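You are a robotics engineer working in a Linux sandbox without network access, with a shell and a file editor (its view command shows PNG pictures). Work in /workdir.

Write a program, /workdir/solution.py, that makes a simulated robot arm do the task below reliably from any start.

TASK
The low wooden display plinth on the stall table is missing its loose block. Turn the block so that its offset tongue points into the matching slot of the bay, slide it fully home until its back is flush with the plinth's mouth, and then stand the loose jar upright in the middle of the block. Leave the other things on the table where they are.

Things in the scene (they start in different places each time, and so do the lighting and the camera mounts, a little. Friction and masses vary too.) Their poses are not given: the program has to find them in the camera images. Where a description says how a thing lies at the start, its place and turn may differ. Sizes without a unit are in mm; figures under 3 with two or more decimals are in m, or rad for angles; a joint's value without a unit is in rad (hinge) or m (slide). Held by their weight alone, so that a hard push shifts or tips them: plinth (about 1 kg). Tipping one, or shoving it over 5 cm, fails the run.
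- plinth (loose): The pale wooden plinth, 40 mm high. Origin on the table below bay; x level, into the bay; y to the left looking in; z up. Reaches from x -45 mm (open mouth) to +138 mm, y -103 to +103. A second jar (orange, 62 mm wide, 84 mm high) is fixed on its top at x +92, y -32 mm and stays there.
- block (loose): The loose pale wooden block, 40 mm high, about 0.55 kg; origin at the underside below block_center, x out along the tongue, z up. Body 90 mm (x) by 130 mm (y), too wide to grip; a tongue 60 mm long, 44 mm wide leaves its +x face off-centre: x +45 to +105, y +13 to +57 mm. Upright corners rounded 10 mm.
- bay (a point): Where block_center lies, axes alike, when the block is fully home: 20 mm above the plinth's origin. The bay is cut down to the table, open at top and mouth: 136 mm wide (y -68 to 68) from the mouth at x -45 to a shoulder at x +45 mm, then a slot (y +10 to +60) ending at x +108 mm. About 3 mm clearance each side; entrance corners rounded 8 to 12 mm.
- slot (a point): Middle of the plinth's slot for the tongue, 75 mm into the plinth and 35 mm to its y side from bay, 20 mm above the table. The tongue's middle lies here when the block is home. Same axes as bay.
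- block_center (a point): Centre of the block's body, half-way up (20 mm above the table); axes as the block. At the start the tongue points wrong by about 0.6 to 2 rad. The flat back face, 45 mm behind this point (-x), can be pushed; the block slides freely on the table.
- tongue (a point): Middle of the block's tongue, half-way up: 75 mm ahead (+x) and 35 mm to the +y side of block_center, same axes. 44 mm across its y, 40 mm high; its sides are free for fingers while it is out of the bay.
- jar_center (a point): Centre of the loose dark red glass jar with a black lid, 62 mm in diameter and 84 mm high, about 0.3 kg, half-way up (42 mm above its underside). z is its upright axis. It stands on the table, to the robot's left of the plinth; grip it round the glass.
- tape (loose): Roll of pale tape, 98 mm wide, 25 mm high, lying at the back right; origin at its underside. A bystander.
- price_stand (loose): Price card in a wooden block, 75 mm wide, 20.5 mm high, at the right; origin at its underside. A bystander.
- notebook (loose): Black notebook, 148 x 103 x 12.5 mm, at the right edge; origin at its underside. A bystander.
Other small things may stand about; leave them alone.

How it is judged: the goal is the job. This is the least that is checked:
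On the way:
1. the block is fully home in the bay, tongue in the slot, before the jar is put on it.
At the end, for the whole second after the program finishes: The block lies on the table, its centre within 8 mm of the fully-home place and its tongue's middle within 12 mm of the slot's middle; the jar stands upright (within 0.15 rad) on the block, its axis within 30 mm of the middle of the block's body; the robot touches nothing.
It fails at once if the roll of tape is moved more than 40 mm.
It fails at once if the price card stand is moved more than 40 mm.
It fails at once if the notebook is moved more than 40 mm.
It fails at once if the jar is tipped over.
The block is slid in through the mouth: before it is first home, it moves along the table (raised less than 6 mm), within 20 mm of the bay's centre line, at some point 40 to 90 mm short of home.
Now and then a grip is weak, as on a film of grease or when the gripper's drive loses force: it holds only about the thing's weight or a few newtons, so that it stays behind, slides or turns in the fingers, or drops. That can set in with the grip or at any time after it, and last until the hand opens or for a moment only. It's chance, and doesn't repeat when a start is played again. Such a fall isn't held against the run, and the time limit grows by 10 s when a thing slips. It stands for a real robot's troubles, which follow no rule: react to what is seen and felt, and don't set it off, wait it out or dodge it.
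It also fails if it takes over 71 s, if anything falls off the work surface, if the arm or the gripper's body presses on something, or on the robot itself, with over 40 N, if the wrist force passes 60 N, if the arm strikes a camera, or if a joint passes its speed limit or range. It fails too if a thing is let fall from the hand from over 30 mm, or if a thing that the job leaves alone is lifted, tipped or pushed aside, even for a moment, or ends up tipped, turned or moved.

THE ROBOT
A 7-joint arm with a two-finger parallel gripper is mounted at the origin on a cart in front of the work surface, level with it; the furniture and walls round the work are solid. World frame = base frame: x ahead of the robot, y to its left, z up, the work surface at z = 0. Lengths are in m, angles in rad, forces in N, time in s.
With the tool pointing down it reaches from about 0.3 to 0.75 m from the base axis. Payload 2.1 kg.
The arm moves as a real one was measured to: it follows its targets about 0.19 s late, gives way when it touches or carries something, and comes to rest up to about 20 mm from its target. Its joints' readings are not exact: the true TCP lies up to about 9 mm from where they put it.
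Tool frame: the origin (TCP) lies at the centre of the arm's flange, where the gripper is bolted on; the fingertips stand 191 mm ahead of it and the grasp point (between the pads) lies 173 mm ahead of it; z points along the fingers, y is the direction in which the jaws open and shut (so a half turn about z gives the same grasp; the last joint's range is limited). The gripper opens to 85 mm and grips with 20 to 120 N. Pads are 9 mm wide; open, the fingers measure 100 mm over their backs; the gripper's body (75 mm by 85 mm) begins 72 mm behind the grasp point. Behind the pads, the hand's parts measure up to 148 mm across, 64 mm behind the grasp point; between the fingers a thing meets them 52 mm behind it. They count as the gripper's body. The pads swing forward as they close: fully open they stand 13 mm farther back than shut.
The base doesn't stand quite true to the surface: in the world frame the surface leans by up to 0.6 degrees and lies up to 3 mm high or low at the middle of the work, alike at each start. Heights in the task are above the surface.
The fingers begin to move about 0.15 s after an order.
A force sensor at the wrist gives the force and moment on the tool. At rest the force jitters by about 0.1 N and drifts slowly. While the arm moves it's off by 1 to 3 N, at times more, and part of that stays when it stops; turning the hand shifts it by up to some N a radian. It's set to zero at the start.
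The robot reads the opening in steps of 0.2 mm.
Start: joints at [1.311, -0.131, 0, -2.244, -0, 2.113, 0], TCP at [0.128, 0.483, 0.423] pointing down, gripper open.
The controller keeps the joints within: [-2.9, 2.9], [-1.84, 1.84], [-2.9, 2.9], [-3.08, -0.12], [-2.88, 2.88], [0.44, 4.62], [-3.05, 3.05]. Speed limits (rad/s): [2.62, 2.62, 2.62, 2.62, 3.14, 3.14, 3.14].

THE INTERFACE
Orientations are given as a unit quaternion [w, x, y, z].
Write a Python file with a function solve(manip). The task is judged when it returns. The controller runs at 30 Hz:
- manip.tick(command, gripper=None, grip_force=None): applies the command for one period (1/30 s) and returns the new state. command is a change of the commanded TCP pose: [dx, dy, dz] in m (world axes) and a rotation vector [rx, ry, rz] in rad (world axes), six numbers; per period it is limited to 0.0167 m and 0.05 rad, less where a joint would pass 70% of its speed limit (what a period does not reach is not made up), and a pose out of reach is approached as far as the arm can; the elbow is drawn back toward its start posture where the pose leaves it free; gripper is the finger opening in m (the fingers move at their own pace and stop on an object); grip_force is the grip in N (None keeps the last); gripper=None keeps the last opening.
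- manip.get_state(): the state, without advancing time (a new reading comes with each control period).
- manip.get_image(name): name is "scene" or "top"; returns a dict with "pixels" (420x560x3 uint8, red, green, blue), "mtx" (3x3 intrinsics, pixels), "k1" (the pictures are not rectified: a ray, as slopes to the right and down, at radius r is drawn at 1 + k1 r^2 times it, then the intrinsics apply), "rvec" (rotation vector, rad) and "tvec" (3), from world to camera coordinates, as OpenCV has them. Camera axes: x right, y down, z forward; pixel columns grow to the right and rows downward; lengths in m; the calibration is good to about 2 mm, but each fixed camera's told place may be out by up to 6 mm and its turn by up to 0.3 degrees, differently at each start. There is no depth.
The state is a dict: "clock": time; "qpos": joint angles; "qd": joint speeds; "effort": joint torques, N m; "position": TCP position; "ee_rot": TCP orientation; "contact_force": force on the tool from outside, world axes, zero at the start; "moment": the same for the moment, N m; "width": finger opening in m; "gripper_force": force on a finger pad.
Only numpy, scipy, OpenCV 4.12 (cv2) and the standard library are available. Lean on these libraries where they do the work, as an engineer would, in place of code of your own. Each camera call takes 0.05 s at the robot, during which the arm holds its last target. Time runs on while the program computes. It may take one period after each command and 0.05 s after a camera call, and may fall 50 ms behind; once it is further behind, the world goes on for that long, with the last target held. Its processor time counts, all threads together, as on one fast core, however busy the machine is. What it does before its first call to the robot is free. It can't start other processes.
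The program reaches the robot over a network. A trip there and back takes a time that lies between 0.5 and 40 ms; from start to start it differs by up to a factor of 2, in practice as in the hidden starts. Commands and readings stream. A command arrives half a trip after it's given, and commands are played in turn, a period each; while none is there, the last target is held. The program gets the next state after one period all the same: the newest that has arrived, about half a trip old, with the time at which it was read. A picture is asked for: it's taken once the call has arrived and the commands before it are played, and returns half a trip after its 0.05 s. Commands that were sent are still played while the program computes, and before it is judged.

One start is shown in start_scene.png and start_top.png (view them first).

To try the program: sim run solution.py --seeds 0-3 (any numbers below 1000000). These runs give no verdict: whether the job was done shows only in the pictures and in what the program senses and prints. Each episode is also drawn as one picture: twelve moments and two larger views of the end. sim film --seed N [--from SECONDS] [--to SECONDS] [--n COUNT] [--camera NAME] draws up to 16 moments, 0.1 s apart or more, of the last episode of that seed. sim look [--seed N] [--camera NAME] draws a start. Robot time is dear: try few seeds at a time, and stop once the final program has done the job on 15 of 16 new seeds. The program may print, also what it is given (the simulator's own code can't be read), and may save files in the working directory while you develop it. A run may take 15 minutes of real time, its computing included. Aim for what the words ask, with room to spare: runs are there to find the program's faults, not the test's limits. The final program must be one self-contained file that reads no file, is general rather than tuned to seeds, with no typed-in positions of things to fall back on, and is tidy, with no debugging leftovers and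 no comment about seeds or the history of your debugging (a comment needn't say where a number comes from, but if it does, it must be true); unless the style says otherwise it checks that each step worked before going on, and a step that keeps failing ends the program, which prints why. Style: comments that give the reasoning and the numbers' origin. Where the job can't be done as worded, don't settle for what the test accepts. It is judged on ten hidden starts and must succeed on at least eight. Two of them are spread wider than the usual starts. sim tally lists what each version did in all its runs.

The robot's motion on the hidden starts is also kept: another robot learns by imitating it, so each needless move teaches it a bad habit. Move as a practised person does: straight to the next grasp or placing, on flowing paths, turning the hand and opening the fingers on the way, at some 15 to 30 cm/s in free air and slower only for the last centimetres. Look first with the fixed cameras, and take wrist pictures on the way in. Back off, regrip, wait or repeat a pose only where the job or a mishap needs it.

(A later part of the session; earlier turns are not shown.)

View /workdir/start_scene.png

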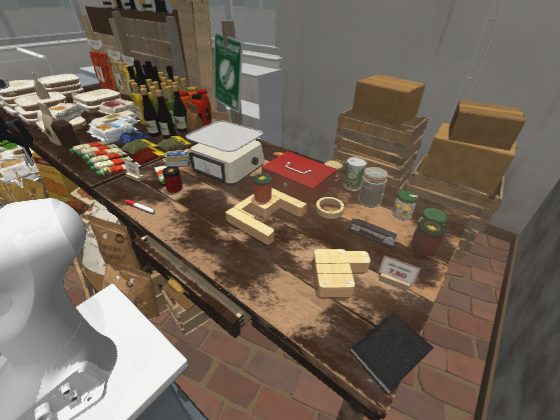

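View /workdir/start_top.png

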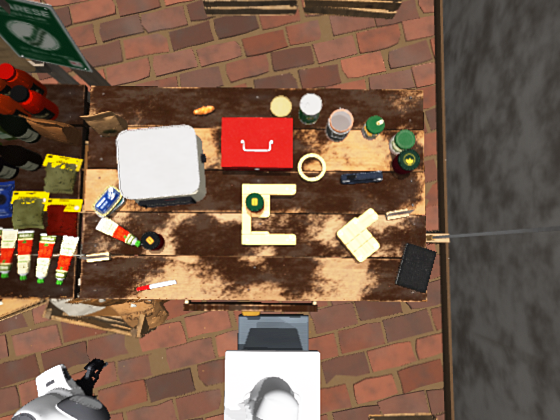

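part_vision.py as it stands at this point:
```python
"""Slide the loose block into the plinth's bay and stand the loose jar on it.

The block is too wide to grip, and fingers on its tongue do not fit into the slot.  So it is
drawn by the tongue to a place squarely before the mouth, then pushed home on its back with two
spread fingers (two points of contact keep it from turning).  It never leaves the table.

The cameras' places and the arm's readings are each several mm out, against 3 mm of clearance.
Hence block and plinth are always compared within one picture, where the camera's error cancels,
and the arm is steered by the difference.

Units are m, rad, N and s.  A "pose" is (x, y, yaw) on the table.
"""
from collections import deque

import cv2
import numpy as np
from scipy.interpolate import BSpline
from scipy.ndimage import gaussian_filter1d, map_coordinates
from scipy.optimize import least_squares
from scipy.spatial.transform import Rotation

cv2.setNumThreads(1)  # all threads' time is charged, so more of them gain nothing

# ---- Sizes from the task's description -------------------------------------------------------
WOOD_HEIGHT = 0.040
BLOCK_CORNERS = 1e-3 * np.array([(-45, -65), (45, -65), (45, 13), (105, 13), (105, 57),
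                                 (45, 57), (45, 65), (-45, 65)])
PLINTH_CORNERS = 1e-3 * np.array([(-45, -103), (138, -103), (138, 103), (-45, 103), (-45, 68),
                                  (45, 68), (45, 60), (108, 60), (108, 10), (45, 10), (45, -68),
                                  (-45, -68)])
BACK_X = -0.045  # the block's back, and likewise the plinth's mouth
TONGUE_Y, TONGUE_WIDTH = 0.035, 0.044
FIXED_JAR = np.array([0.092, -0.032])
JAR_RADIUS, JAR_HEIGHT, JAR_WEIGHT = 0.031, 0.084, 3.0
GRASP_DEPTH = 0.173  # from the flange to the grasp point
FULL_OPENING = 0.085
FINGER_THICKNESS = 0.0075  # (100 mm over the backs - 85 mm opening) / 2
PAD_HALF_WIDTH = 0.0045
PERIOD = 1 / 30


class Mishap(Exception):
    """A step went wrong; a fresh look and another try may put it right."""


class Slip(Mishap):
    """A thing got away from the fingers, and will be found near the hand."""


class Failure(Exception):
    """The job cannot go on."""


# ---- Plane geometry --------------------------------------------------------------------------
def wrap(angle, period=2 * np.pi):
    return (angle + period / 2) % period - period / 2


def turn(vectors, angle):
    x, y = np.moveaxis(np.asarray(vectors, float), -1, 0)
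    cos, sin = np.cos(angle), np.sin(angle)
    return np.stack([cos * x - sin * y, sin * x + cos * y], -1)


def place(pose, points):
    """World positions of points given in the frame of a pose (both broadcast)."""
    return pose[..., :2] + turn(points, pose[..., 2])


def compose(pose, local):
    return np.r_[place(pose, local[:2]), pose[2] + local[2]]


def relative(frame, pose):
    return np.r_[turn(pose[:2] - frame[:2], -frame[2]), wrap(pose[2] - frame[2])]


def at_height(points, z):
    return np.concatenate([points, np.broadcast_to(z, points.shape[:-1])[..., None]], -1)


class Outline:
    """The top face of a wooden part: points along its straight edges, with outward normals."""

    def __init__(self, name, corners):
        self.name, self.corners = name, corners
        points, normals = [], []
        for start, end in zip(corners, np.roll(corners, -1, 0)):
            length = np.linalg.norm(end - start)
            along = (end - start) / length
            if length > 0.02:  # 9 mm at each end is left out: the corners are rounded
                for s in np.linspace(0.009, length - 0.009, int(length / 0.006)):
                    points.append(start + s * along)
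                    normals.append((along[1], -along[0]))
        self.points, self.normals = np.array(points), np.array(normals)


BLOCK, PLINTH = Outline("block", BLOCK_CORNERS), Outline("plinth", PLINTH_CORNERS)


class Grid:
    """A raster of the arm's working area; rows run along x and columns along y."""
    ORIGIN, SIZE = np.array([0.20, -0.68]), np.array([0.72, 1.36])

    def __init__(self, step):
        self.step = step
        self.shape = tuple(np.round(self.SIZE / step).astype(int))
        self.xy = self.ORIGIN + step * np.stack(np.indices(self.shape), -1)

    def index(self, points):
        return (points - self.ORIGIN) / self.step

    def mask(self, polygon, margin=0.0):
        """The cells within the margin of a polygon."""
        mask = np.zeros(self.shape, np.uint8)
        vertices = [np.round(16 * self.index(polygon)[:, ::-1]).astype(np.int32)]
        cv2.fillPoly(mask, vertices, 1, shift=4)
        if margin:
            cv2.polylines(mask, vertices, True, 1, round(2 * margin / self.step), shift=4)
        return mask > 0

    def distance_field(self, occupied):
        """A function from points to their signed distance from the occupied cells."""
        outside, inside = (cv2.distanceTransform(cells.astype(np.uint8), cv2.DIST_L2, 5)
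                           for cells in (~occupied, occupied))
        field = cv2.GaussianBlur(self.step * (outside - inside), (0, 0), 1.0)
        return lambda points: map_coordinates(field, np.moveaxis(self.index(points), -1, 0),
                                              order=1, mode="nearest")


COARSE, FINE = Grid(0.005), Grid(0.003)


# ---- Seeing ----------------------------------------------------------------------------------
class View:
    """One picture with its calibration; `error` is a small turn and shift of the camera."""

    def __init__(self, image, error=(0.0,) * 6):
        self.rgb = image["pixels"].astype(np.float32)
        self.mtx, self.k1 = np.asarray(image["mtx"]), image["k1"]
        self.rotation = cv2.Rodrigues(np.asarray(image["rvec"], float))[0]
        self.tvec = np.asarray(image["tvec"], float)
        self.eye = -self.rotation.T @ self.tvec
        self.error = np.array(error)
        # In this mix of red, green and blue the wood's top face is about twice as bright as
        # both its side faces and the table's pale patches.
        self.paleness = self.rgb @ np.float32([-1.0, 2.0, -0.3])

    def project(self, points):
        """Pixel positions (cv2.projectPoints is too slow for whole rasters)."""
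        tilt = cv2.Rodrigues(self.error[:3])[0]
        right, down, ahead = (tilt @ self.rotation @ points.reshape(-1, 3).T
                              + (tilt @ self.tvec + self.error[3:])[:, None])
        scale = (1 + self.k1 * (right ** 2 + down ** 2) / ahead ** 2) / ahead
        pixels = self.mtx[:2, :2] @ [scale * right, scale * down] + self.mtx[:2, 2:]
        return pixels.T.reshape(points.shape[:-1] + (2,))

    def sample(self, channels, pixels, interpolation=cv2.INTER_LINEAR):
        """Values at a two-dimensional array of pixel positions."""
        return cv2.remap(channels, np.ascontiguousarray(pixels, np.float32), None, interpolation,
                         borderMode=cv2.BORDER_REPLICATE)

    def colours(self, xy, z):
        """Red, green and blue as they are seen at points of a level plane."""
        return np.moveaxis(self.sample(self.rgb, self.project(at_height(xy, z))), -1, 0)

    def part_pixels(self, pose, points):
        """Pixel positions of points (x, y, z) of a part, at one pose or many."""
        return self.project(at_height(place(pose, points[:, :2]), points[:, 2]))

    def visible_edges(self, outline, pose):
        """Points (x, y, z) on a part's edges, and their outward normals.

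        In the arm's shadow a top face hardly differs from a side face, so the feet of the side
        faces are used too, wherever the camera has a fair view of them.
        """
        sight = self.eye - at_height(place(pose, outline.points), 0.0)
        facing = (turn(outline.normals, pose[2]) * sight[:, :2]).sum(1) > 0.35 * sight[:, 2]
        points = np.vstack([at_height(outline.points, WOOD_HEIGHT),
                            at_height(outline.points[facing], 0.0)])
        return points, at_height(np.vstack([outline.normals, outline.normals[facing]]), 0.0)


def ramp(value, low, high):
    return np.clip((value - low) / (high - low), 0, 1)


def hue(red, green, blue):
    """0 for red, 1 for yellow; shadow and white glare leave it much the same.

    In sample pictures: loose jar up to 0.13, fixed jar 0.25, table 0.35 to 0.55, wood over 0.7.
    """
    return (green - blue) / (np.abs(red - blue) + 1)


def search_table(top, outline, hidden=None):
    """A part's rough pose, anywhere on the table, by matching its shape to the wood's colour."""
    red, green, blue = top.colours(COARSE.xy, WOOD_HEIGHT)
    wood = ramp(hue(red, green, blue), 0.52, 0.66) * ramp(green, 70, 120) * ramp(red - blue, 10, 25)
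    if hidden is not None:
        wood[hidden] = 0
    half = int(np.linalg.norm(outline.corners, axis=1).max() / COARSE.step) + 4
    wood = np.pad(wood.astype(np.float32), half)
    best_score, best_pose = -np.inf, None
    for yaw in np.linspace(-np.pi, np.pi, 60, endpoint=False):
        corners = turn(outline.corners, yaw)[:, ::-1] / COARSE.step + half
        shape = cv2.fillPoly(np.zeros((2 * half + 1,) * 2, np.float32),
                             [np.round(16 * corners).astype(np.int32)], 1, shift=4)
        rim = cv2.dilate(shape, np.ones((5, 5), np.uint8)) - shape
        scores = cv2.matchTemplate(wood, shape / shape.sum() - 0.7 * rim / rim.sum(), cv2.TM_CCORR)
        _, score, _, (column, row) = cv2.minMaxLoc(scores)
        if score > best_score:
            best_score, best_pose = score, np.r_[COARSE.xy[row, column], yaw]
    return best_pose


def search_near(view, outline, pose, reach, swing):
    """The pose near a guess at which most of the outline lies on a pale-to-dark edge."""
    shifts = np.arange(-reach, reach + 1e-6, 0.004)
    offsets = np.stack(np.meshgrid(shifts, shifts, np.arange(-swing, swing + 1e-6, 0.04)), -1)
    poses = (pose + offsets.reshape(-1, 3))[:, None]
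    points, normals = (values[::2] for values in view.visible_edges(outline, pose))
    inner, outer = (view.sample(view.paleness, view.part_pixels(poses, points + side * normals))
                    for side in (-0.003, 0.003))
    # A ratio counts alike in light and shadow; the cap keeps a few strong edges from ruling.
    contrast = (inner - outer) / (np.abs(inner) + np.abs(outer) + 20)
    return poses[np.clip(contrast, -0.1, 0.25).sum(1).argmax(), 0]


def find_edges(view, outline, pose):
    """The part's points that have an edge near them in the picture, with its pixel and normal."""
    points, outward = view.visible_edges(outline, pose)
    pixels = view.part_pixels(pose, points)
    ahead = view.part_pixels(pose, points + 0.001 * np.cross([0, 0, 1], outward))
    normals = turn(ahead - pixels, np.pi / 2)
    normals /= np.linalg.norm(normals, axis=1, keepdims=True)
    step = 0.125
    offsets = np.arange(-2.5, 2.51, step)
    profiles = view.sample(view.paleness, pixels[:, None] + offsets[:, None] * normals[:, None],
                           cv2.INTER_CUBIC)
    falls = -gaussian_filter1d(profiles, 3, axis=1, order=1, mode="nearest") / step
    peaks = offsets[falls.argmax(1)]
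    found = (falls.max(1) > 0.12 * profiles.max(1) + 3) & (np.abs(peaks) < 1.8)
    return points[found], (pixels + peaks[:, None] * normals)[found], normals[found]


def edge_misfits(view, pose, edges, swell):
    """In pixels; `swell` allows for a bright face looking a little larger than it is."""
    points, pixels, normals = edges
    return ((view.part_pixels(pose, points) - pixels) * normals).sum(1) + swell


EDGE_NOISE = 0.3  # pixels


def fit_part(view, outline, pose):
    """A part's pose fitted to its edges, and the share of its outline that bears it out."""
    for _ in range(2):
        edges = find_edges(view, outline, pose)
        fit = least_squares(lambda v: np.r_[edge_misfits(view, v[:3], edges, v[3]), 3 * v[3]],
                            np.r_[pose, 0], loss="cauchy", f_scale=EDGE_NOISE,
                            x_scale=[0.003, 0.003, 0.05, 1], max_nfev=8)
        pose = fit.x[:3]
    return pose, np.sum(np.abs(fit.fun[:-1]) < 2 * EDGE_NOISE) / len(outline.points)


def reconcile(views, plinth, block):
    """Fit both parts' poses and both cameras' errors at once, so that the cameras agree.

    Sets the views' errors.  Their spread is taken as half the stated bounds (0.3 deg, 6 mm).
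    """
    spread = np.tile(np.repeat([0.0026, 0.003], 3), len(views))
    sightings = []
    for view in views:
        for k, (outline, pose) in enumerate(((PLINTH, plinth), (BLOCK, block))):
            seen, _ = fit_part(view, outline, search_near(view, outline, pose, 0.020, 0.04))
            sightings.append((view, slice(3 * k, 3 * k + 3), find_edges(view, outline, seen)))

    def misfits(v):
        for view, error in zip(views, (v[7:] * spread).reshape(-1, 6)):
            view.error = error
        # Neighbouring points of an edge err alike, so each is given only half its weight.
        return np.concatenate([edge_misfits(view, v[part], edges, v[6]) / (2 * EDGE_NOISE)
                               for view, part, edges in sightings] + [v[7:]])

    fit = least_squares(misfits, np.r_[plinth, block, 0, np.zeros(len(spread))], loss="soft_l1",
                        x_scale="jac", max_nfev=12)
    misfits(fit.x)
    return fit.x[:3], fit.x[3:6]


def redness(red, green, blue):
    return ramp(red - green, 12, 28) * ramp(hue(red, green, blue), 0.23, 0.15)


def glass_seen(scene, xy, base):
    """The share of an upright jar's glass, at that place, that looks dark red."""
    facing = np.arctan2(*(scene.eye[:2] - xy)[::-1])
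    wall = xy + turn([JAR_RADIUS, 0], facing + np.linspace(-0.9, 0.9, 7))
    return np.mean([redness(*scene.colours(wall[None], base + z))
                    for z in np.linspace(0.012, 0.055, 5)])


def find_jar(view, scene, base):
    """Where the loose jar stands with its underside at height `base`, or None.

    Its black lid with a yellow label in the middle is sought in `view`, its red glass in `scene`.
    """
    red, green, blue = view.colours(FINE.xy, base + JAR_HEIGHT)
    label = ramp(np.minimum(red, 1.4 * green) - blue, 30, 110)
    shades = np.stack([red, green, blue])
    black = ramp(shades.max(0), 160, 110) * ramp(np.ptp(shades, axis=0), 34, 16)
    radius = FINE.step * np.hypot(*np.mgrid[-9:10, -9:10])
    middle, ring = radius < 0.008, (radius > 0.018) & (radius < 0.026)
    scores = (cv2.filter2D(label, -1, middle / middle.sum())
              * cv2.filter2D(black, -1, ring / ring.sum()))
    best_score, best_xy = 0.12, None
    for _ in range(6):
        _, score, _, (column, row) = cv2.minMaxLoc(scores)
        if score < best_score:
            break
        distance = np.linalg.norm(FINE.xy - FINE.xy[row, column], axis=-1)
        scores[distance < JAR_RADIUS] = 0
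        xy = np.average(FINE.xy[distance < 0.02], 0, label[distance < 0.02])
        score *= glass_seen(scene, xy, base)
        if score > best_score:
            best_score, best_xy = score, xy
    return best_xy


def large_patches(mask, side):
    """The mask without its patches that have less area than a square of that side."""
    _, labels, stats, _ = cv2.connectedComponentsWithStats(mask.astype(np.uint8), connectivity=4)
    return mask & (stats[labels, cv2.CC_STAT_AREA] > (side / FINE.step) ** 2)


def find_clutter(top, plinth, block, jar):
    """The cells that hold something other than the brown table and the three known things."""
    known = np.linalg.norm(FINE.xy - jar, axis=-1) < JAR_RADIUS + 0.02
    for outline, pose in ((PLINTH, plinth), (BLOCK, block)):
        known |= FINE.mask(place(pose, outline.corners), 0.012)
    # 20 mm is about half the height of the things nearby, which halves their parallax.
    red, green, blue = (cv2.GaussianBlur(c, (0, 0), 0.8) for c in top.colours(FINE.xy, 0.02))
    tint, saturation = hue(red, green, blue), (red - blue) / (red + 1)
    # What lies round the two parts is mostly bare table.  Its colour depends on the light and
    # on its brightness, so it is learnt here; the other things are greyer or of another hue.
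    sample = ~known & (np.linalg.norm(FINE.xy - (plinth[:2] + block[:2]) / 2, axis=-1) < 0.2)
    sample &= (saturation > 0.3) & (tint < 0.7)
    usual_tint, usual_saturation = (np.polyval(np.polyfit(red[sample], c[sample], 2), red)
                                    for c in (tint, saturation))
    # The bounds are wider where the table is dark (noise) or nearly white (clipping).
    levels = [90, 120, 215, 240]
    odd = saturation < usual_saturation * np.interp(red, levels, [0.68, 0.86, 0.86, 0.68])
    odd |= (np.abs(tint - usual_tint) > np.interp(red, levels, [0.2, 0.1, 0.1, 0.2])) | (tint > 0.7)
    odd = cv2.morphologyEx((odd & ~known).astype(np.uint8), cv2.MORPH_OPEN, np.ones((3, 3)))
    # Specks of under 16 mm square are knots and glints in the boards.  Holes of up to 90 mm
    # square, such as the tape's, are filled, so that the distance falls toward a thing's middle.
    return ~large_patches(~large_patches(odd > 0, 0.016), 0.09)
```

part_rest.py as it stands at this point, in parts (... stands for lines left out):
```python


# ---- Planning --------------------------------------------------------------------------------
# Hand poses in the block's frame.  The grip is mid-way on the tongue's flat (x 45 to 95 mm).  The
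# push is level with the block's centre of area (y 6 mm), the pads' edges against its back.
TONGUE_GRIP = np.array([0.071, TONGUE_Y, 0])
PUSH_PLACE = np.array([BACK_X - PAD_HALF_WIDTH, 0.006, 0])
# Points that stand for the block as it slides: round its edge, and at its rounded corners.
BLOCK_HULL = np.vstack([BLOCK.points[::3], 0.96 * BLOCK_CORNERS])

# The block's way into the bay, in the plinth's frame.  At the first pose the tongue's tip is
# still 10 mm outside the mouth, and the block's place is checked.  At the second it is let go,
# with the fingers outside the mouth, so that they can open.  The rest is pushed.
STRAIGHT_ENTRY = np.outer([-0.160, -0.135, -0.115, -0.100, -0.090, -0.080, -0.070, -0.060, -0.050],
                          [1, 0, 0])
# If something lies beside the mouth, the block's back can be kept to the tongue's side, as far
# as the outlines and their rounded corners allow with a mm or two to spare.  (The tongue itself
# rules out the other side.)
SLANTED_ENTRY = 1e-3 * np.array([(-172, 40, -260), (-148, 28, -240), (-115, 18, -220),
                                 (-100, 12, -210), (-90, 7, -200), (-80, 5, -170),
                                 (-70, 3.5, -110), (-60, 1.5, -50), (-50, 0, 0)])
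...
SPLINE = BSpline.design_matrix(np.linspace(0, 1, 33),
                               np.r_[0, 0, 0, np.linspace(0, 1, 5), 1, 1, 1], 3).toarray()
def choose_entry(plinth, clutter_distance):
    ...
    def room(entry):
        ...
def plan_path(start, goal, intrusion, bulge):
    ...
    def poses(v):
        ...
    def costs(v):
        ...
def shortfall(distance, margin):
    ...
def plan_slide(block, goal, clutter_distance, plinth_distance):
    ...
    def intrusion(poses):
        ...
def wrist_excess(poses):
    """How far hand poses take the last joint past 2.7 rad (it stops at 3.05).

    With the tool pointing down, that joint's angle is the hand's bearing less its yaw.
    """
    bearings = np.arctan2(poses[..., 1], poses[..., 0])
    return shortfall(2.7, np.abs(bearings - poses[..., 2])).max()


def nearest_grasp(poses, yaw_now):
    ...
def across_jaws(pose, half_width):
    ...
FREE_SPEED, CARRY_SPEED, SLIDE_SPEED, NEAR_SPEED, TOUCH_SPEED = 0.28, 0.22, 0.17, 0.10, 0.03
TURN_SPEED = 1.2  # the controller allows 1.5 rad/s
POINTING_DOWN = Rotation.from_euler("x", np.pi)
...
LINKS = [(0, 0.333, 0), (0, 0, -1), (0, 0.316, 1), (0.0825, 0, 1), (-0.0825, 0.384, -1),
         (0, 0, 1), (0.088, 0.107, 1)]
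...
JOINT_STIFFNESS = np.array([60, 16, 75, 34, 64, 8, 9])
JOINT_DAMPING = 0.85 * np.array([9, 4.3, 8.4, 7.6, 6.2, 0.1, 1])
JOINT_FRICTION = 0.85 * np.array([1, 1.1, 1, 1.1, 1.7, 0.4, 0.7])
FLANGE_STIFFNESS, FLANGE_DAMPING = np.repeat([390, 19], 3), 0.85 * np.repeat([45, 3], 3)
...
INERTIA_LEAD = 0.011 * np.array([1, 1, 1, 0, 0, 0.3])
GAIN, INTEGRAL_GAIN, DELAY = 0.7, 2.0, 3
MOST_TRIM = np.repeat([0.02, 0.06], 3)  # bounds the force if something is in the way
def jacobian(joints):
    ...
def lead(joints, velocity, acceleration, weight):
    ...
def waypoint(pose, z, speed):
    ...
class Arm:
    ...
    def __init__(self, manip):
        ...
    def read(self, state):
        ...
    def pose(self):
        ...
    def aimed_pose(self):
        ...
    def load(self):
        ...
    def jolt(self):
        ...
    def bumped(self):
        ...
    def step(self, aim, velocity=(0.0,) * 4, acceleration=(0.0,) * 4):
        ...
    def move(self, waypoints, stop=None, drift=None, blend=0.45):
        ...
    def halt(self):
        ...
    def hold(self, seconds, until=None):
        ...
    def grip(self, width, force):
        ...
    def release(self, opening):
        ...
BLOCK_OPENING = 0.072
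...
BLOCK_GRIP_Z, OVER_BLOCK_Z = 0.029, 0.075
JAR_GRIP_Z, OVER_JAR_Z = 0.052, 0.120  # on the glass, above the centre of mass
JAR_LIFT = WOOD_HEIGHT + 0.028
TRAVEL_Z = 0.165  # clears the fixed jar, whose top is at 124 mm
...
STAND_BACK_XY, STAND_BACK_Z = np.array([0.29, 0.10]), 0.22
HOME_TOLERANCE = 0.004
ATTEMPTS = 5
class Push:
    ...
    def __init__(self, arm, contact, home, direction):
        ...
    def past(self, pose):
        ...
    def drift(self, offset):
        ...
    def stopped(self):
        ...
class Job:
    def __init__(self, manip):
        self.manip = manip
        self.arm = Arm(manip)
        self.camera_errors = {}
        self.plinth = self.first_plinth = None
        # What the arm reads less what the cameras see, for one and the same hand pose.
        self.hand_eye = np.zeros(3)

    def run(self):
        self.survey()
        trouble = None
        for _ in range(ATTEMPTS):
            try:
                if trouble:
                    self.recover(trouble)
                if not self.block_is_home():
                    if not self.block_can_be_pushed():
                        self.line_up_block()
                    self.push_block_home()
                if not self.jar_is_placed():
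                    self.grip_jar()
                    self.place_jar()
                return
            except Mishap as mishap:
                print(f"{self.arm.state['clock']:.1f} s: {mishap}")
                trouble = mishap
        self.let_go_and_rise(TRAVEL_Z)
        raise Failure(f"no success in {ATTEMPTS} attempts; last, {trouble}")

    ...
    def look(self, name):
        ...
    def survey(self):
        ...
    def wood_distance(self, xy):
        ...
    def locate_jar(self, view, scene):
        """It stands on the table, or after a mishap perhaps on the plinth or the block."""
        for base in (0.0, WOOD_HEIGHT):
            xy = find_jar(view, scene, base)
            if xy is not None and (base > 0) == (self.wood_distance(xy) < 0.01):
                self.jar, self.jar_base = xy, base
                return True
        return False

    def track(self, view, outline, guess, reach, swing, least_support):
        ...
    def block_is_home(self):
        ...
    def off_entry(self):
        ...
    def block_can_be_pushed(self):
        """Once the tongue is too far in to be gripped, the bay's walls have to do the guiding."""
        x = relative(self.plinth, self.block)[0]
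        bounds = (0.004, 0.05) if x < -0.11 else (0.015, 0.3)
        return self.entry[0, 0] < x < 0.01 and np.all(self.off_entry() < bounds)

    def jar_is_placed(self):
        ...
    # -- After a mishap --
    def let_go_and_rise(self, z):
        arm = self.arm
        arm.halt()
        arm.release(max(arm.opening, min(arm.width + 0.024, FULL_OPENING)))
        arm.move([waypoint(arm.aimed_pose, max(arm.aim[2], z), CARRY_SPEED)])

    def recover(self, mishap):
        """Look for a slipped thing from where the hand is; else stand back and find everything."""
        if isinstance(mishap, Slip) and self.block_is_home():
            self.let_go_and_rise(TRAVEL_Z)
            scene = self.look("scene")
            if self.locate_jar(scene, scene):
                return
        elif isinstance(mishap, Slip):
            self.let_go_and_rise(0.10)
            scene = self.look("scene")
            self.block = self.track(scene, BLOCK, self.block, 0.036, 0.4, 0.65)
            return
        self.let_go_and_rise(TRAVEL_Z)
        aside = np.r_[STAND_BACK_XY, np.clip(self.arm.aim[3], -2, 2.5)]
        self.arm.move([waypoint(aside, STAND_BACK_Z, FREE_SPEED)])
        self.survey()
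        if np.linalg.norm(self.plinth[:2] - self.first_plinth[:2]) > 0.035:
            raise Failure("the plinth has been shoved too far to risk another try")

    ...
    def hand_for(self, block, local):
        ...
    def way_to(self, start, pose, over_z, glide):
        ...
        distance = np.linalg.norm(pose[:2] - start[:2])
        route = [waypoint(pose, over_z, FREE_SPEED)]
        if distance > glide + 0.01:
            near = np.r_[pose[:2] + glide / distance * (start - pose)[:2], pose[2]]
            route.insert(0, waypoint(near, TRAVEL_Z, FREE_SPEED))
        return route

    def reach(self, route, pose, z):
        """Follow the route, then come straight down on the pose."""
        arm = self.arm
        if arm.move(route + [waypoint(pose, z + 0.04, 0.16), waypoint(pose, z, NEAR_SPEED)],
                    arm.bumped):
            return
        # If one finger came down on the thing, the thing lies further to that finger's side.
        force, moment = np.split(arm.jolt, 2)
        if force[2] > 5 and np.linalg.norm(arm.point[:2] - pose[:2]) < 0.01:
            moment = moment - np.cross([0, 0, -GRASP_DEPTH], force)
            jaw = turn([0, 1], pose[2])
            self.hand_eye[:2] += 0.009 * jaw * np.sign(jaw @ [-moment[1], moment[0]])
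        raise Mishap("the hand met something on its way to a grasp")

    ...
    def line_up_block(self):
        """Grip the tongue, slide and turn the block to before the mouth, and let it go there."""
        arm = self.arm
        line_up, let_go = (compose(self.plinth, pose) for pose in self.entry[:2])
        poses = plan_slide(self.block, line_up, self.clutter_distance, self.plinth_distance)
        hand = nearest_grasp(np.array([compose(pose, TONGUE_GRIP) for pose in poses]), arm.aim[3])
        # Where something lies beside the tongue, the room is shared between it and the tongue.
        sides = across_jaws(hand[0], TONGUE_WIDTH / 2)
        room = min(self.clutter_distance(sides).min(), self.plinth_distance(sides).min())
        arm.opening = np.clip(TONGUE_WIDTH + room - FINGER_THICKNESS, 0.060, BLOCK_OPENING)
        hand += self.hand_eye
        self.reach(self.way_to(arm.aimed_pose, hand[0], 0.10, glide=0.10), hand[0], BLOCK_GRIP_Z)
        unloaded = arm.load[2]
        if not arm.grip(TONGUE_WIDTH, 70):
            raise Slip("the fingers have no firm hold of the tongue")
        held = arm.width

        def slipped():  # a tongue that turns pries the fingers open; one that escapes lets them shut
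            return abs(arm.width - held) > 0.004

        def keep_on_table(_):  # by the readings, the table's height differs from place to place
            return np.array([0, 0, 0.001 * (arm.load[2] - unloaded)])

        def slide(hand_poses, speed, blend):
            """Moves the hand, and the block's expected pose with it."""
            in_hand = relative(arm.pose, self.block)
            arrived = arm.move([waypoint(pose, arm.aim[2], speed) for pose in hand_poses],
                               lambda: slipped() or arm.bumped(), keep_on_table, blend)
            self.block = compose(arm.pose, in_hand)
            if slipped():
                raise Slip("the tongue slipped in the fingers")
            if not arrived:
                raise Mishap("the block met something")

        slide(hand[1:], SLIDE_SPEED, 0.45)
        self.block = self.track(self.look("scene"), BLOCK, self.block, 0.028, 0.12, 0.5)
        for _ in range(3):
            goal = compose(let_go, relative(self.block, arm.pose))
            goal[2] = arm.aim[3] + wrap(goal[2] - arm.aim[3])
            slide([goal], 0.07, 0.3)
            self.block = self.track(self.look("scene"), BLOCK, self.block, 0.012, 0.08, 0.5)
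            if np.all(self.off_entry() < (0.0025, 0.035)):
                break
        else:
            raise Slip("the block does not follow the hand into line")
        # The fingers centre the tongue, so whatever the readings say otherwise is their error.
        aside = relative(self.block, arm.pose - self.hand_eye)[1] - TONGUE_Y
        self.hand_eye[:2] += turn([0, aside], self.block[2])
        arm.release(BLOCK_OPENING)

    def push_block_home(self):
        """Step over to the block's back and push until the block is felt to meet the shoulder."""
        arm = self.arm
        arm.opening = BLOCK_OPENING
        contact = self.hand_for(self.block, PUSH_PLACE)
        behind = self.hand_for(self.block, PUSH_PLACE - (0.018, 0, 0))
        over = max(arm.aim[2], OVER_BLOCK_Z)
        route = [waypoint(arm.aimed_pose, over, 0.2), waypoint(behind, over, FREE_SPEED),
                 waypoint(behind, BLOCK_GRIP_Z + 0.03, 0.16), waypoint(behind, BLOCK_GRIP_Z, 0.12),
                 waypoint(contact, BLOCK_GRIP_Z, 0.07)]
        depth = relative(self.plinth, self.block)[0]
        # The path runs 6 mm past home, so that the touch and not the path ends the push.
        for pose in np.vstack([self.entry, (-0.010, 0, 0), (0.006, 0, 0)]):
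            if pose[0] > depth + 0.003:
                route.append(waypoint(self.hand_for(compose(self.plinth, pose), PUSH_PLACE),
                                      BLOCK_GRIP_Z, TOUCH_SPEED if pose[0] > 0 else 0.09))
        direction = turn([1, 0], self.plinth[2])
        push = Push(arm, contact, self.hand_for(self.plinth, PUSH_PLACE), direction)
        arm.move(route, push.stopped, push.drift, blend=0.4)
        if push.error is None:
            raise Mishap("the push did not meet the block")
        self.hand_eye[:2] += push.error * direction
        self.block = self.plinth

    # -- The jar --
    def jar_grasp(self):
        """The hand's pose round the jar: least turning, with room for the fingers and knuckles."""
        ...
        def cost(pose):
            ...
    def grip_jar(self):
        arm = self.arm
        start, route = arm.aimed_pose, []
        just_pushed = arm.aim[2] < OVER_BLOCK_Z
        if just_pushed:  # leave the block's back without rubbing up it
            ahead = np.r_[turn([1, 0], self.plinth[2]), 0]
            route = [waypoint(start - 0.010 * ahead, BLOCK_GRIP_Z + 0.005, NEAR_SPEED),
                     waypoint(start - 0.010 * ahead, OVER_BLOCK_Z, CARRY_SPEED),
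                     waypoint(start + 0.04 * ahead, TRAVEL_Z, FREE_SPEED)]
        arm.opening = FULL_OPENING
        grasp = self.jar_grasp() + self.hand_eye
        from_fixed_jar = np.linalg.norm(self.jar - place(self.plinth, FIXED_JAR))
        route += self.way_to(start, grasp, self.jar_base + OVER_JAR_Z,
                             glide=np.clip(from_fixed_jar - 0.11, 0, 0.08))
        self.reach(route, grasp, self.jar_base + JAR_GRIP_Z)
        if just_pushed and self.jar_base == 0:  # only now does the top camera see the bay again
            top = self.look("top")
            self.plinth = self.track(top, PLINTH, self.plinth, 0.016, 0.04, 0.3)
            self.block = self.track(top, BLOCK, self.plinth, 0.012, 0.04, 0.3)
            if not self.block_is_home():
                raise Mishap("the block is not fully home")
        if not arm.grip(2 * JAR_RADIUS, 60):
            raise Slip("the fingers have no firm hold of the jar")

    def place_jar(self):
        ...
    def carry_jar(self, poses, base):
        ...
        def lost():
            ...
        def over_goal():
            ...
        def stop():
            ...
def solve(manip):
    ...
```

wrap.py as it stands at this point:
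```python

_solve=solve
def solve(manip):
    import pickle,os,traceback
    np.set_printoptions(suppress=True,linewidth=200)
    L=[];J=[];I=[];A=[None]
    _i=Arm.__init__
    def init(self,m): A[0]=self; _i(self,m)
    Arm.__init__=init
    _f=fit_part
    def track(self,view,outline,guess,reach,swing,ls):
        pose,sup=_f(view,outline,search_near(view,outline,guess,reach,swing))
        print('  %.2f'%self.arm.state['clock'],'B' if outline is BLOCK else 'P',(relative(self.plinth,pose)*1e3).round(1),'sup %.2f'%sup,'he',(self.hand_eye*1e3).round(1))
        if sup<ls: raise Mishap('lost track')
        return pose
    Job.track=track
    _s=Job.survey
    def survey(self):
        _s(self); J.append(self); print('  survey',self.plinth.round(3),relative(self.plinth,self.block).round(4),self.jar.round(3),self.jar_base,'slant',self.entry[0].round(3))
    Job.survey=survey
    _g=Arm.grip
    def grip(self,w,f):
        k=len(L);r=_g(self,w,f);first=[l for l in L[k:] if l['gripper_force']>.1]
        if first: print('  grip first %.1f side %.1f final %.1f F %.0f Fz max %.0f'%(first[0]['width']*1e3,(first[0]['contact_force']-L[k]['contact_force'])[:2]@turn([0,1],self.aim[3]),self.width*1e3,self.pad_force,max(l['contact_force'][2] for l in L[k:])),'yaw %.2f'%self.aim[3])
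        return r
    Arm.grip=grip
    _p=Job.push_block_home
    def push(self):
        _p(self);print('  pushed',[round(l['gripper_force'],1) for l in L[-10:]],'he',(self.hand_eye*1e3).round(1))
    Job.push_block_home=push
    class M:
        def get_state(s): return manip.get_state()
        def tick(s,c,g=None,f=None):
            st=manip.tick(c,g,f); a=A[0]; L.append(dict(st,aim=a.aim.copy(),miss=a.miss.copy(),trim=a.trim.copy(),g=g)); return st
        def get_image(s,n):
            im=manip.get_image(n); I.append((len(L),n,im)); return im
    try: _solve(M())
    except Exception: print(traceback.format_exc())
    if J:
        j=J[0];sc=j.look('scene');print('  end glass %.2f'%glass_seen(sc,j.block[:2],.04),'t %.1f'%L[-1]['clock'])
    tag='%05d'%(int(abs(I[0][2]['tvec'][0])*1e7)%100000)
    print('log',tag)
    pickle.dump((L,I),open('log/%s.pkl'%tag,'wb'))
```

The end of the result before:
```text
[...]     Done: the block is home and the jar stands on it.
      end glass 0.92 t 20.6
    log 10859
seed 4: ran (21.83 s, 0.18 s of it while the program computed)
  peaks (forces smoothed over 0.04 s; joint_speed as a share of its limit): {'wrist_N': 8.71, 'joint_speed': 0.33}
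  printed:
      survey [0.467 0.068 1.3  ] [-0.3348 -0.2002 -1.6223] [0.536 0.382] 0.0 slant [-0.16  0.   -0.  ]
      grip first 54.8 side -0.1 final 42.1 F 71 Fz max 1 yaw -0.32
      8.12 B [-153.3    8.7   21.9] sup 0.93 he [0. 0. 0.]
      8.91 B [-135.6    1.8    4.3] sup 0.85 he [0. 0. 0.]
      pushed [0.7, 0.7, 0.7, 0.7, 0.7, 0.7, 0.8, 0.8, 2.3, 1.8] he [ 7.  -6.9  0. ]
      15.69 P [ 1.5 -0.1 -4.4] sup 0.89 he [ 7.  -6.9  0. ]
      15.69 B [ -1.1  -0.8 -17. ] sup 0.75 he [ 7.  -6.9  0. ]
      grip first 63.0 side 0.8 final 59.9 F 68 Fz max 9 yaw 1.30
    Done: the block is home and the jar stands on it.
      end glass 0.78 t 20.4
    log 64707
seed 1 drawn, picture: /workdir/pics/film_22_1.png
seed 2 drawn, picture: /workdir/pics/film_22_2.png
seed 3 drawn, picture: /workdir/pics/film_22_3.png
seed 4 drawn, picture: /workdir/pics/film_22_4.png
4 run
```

```bash
cd /workdir; cat > ed.py <<'E'
def edit(f,*pairs):
    s=open(f).read()
    for a,b in zip(pairs[::2],pairs[1::2]):
        assert s.count(a)==1,(s.count(a),a)
        s=s.replace(a,b)
    open(f,'w').write(s)
E
python3 - <<'E'
from ed import edit
edit('part_vision.py',
"PAD_HALF_WIDTH = 0.0045\n","",
"def find_jar(view, scene, base):","def find_jar(view, scene, base, plinth):",
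"    best_score, best_xy = 0.12, None\n","    # It starts left of the plinth and is carried no further; other red jars stand far right.\n    scores[FINE.xy[..., 1] < plinth[1] - 0.2] = 0\n    best_score, best_xy = 0.12, None\n")
edit('part_rest.py',
'''# push is level with the block's centre of area (y 6 mm), the pads' edges against its back.
TONGUE_GRIP = np.array([0.071, TONGUE_Y, 0])
PUSH_PLACE = np.array([BACK_X - PAD_HALF_WIDTH, 0.006, 0])''','''# push is level with the block's centre of area (y 6 mm), with the edges of the fingers (about
# 13 mm wide in the pictures) against its back.
TONGUE_GRIP = np.array([0.068, TONGUE_Y, 0])
PUSH_PLACE = np.array([BACK_X - 0.0065, 0.006, 0])''',
"[-0.160, -0.135,","[-0.162, -0.138,",
"PUSH_PLACE - (0.018, 0, 0)","PUSH_PLACE - (0.020, 0, 0)",
"(0.0025, 0.035)","(0.004, 0.04)","(0.004, 0.05) if","(0.005, 0.05) if",
'''        # What the arm reads less what the cameras see, for one and the same hand pose.
        self.hand_eye = np.zeros(3)''','''        # What the arm reads less what the cameras see, for one and the same hand pose.
        self.hand_eye, self.hand_eye_at_jar = np.zeros(3), np.zeros(3)''',
'''        for base in (0.0, WOOD_HEIGHT):
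            xy = find_jar(view, scene, base)
            if xy is not None and (base > 0) == (self.wood_distance(xy) < 0.01):
                self.jar, self.jar_base = xy, base
                return True
        return False
''','''        places = []
        for base in (0.0, WOOD_HEIGHT):
            xy = find_jar(view, scene, base, self.plinth)
            if xy is not None and (base > 0) == (self.wood_distance(xy) < 0.01):
                places.append((xy, base))
        if len(places) == 1:  # seen from the side only, both heights may fit
            self.jar, self.jar_base = places[0]
        return len(places) == 1
''',
'''    def reach(self, route, pose, z):
        """Follow the route, then come straight down on the pose."""''','''    def reach(self, route, pose, z, hand_eye):
        """Follow the route, then come straight down on the pose.  A bump corrects `hand_eye`."""''',
"            self.hand_eye[:2] += 0.009 * jaw","            hand_eye[:2] += 0.009 * jaw",
"glide=0.10), hand[0], BLOCK_GRIP_Z)","glide=0.10),\n                   hand[0], BLOCK_GRIP_Z, self.hand_eye)",
"        self.hand_eye[:2] += push.error * direction\n","""        self.hand_eye[:2] += push.error * direction
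        # The arm's error turns with its bearing and changes with its reach; in trial grasps about
        # half of what was found at the bay was still there at the jar.
        self.hand_eye_at_jar[:2] = 0.5 * turn(self.hand_eye[:2],
                                              bearing(self.jar) - bearing(contact))
""",
"self.jar_grasp() + self.hand_eye\n","self.jar_grasp() + self.hand_eye_at_jar\n",
"self.jar_base + JAR_GRIP_Z)\n","self.jar_base + JAR_GRIP_Z, self.hand_eye_at_jar)\n",
'''    bearings = np.arctan2(poses[..., 1], poses[..., 0])
    return shortfall(2.7, np.abs(bearings - poses[..., 2])).max()''','''    return shortfall(2.7, np.abs(bearing(poses) - poses[..., 2])).max()''',
'''        for _ in range(ATTEMPTS):
            try:
                if trouble:
                    self.recover(trouble)''','''        for attempt in range(ATTEMPTS):
            try:
                if trouble:  # when slips repeat, the quick look itself may be at fault
                    self.recover(quickly=isinstance(trouble, Slip) and attempt < 3)''',
"def recover(self, mishap):","def recover(self, quickly):",
"if isinstance(mishap, Slip) and self.block_is_home():","if quickly and self.block_is_home():",
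"elif isinstance(mishap, Slip):","elif quickly:")
edit('part_vision.py','''def place(pose''','''def bearing(points):
    return np.arctan2(points[..., 1], points[..., 0])


def place(pose''',"facing = np.arctan2(*(scene.eye[:2] - xy)[::-1])","facing = bearing(scene.eye[:2] - xy)")
edit('wrap.py',"'t %.1f'%L[-1]['clock'])\n","""'t %.1f'%L[-1]['clock'])
        k=find_jar(sc,sc,.04,j.plinth);print('  jar on block',None if k is None else (relative(j.plinth,np.r_[k,0])[:2]*1e3).round())
        if j.entry[0,1]>0:
            j.arm.move([waypoint(np.r_[STAND_BACK_XY,np.clip(j.arm.aim[3],-2,2.5)],STAND_BACK_Z,FREE_SPEED)]);j.look('top')
""")
E
cat part_vision.py part_rest.py wrap.py > dev.py; sim run dev.py --seeds 112,145,156,159
```

```text
seed 112: ran (23.12 s, 0.16 s of it while the program computed)
  peaks (forces smoothed over 0.04 s; joint_speed as a share of its limit): {'wrist_N': 8.27, 'joint_speed': 0.6}
  printed:
      survey [0.554 0.164 2.054] [-0.3838  0.2632  0.0833] [0.454 0.443] 0.0 slant [-0.172  0.04  -0.26 ]
      grip first 42.1 side 2.0 final 42.0 F 71 Fz max 1 yaw 2.14
      7.38 B [-172.2   38.2 -263. ] sup 0.93 he [0. 0. 0.]
      8.23 B [-147.9   27.2 -236.4] sup 0.93 he [0. 0. 0.]
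      pushed [0.5, 0.5, 0.5, 0.5, 0.5, 0.5, 0.5, 0.5, 1.7, 1.6] he [ 5.1 -7.6  0. ]
      15.29 P [ 2.7  0.  -1.4] sup 0.88 he [ 5.1 -7.6  0. ]
      15.29 B [ -1.2   0.4 -15.2] sup 0.88 he [ 5.1 -7.6  0. ]
      grip first 64.2 side 3.4 final 58.9 F 69 Fz max 13 yaw 2.65
    Done: the block is home and the jar stands on it.
      end glass 0.87 t 20.0
      jar on block [-2. -4.]
    log 27183
seed 145: ran (21.98 s, 0.15 s of it while the program computed)
  peaks (forces smoothed over 0.04 s; joint_speed as a share of its limit): {'wrist_N': 8.56, 'joint_speed': 0.4}
  printed:
      survey [0.552 0.146 2.049] [-0.3399  0.0785  0.0377] [0.548 0.411] 0.0 slant [-0.172  0.04  -0.26 ]
      grip first 42.1 side 0.7 final 42.0 F 71 Fz max 1 yaw 2.09
      6.43 B [-172.7   43.7 -266.3] sup 1.27 he [0. 0. 0.]
      7.32 B [-147.6   29.  -241.2] sup 1.21 he [0. 0. 0.]
      pushed [0.4, 0.4, 0.5, 0.5, 0.5, 0.5, 0.5, 0.5, 2.6, 1.1] he [ 6.  -3.8  0. ]
      14.20 P [ 2.8 -0.  -0.2] sup 0.91 he [ 6.  -3.8  0. ]
      14.20 B [ -1.3   1.2 -19.3] sup 0.86 he [ 6.  -3.8  0. ]
      grip first 64.2 side 1.3 final 60.2 F 70 Fz max 2 yaw 2.05
    Done: the block is home and the jar stands on it.
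      end glass 0.96 t 18.9
      jar on block [-3. -3.]
    log 65528
seed 156: ran (22.38 s, 0.2 s of it while the program computed)
  peaks (forces smoothed over 0.04 s; joint_speed as a share of its limit): {'wrist_N': 10.19, 'joint_speed': 0.45}
  printed:
      survey [0.568 0.146 2.048] [-0.3705  0.2892 -0.6346] [0.505 0.345] 0.0 slant [-0.172  0.04  -0.26 ]
      grip first 42.1 side 2.1 final 42.1 F 72 Fz max 1 yaw 1.41
      7.17 B [-172.9   42.3 -257.1] sup 0.93 he [0. 0. 0.]
      8.03 B [-147.9   26.  -234.9] sup 0.91 he [0. 0. 0.]
      pushed [0.9, 0.9, 0.9, 0.9, 0.9, 0.9, 0.9, 2.8, 1.1, 1.7] he [ 4.5 -3.4  0. ]
      14.94 P [ 1.5 -0.  -0.4] sup 0.75 he [ 4.5 -3.4  0. ]
      14.94 B [ -1.5   1.4 -12.7] sup 0.79 he [ 4.5 -3.4  0. ]
      grip first 64.2 side 3.3 final 60.4 F 70 Fz max 1 yaw 2.05
    Done: the block is home and the jar stands on it.
      end glass 0.97 t 19.2
      jar on block [-3. -3.]
    log 51111
seed 159: ran (23.62 s, 0.28 s of it while the program computed)
  peaks (forces smoothed over 0.04 s; joint_speed as a share of its limit): {'wrist_N': 8.62, 'joint_speed': 0.46}
  printed:
      survey [0.613 0.066 1.643] [-0.2984  0.0509  2.605 ] [0.56  0.335] 0.0 slant [-0.17   0.032 -0.208]
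      grip first 49.8 side -0.9 final 42.0 F 71 Fz max 1 yaw 1.11
      8.28 B [-160.8   35.9 -246.4] sup 1.15 he [0. 0. 0.]
      9.00 B [-144.1   24.5 -199.9] sup 1.21 he [0. 0. 0.]
      pushed [0.6, 0.6, 0.6, 0.6, 0.6, 0.6, 0.6, 0.5, 1.0, 1.4] he [ 5.  -8.2  0. ]
      15.88 P [ 1.4  0.2 -0.7] sup 0.90 he [ 5.  -8.2  0. ]
      15.88 B [ -1.4  -0.4 -15.5] sup 0.78 he [ 5.  -8.2  0. ]
      grip first 67.8 side 1.9 final 57.4 F 66 Fz max 14 yaw -2.10
    Done: the block is home and the jar stands on it.
      end glass 0.93 t 20.3
      jar on block [572.  20.]
    log 42184
seed 112 drawn, picture: /workdir/pics/film_26_112.png
seed 145 drawn, picture: /workdir/pics/film_26_145.png
seed 156 drawn, picture: /workdir/pics/film_26_156.png
seed 159 drawn, picture: /workdir/pics/film_26_159.png
4 run
```

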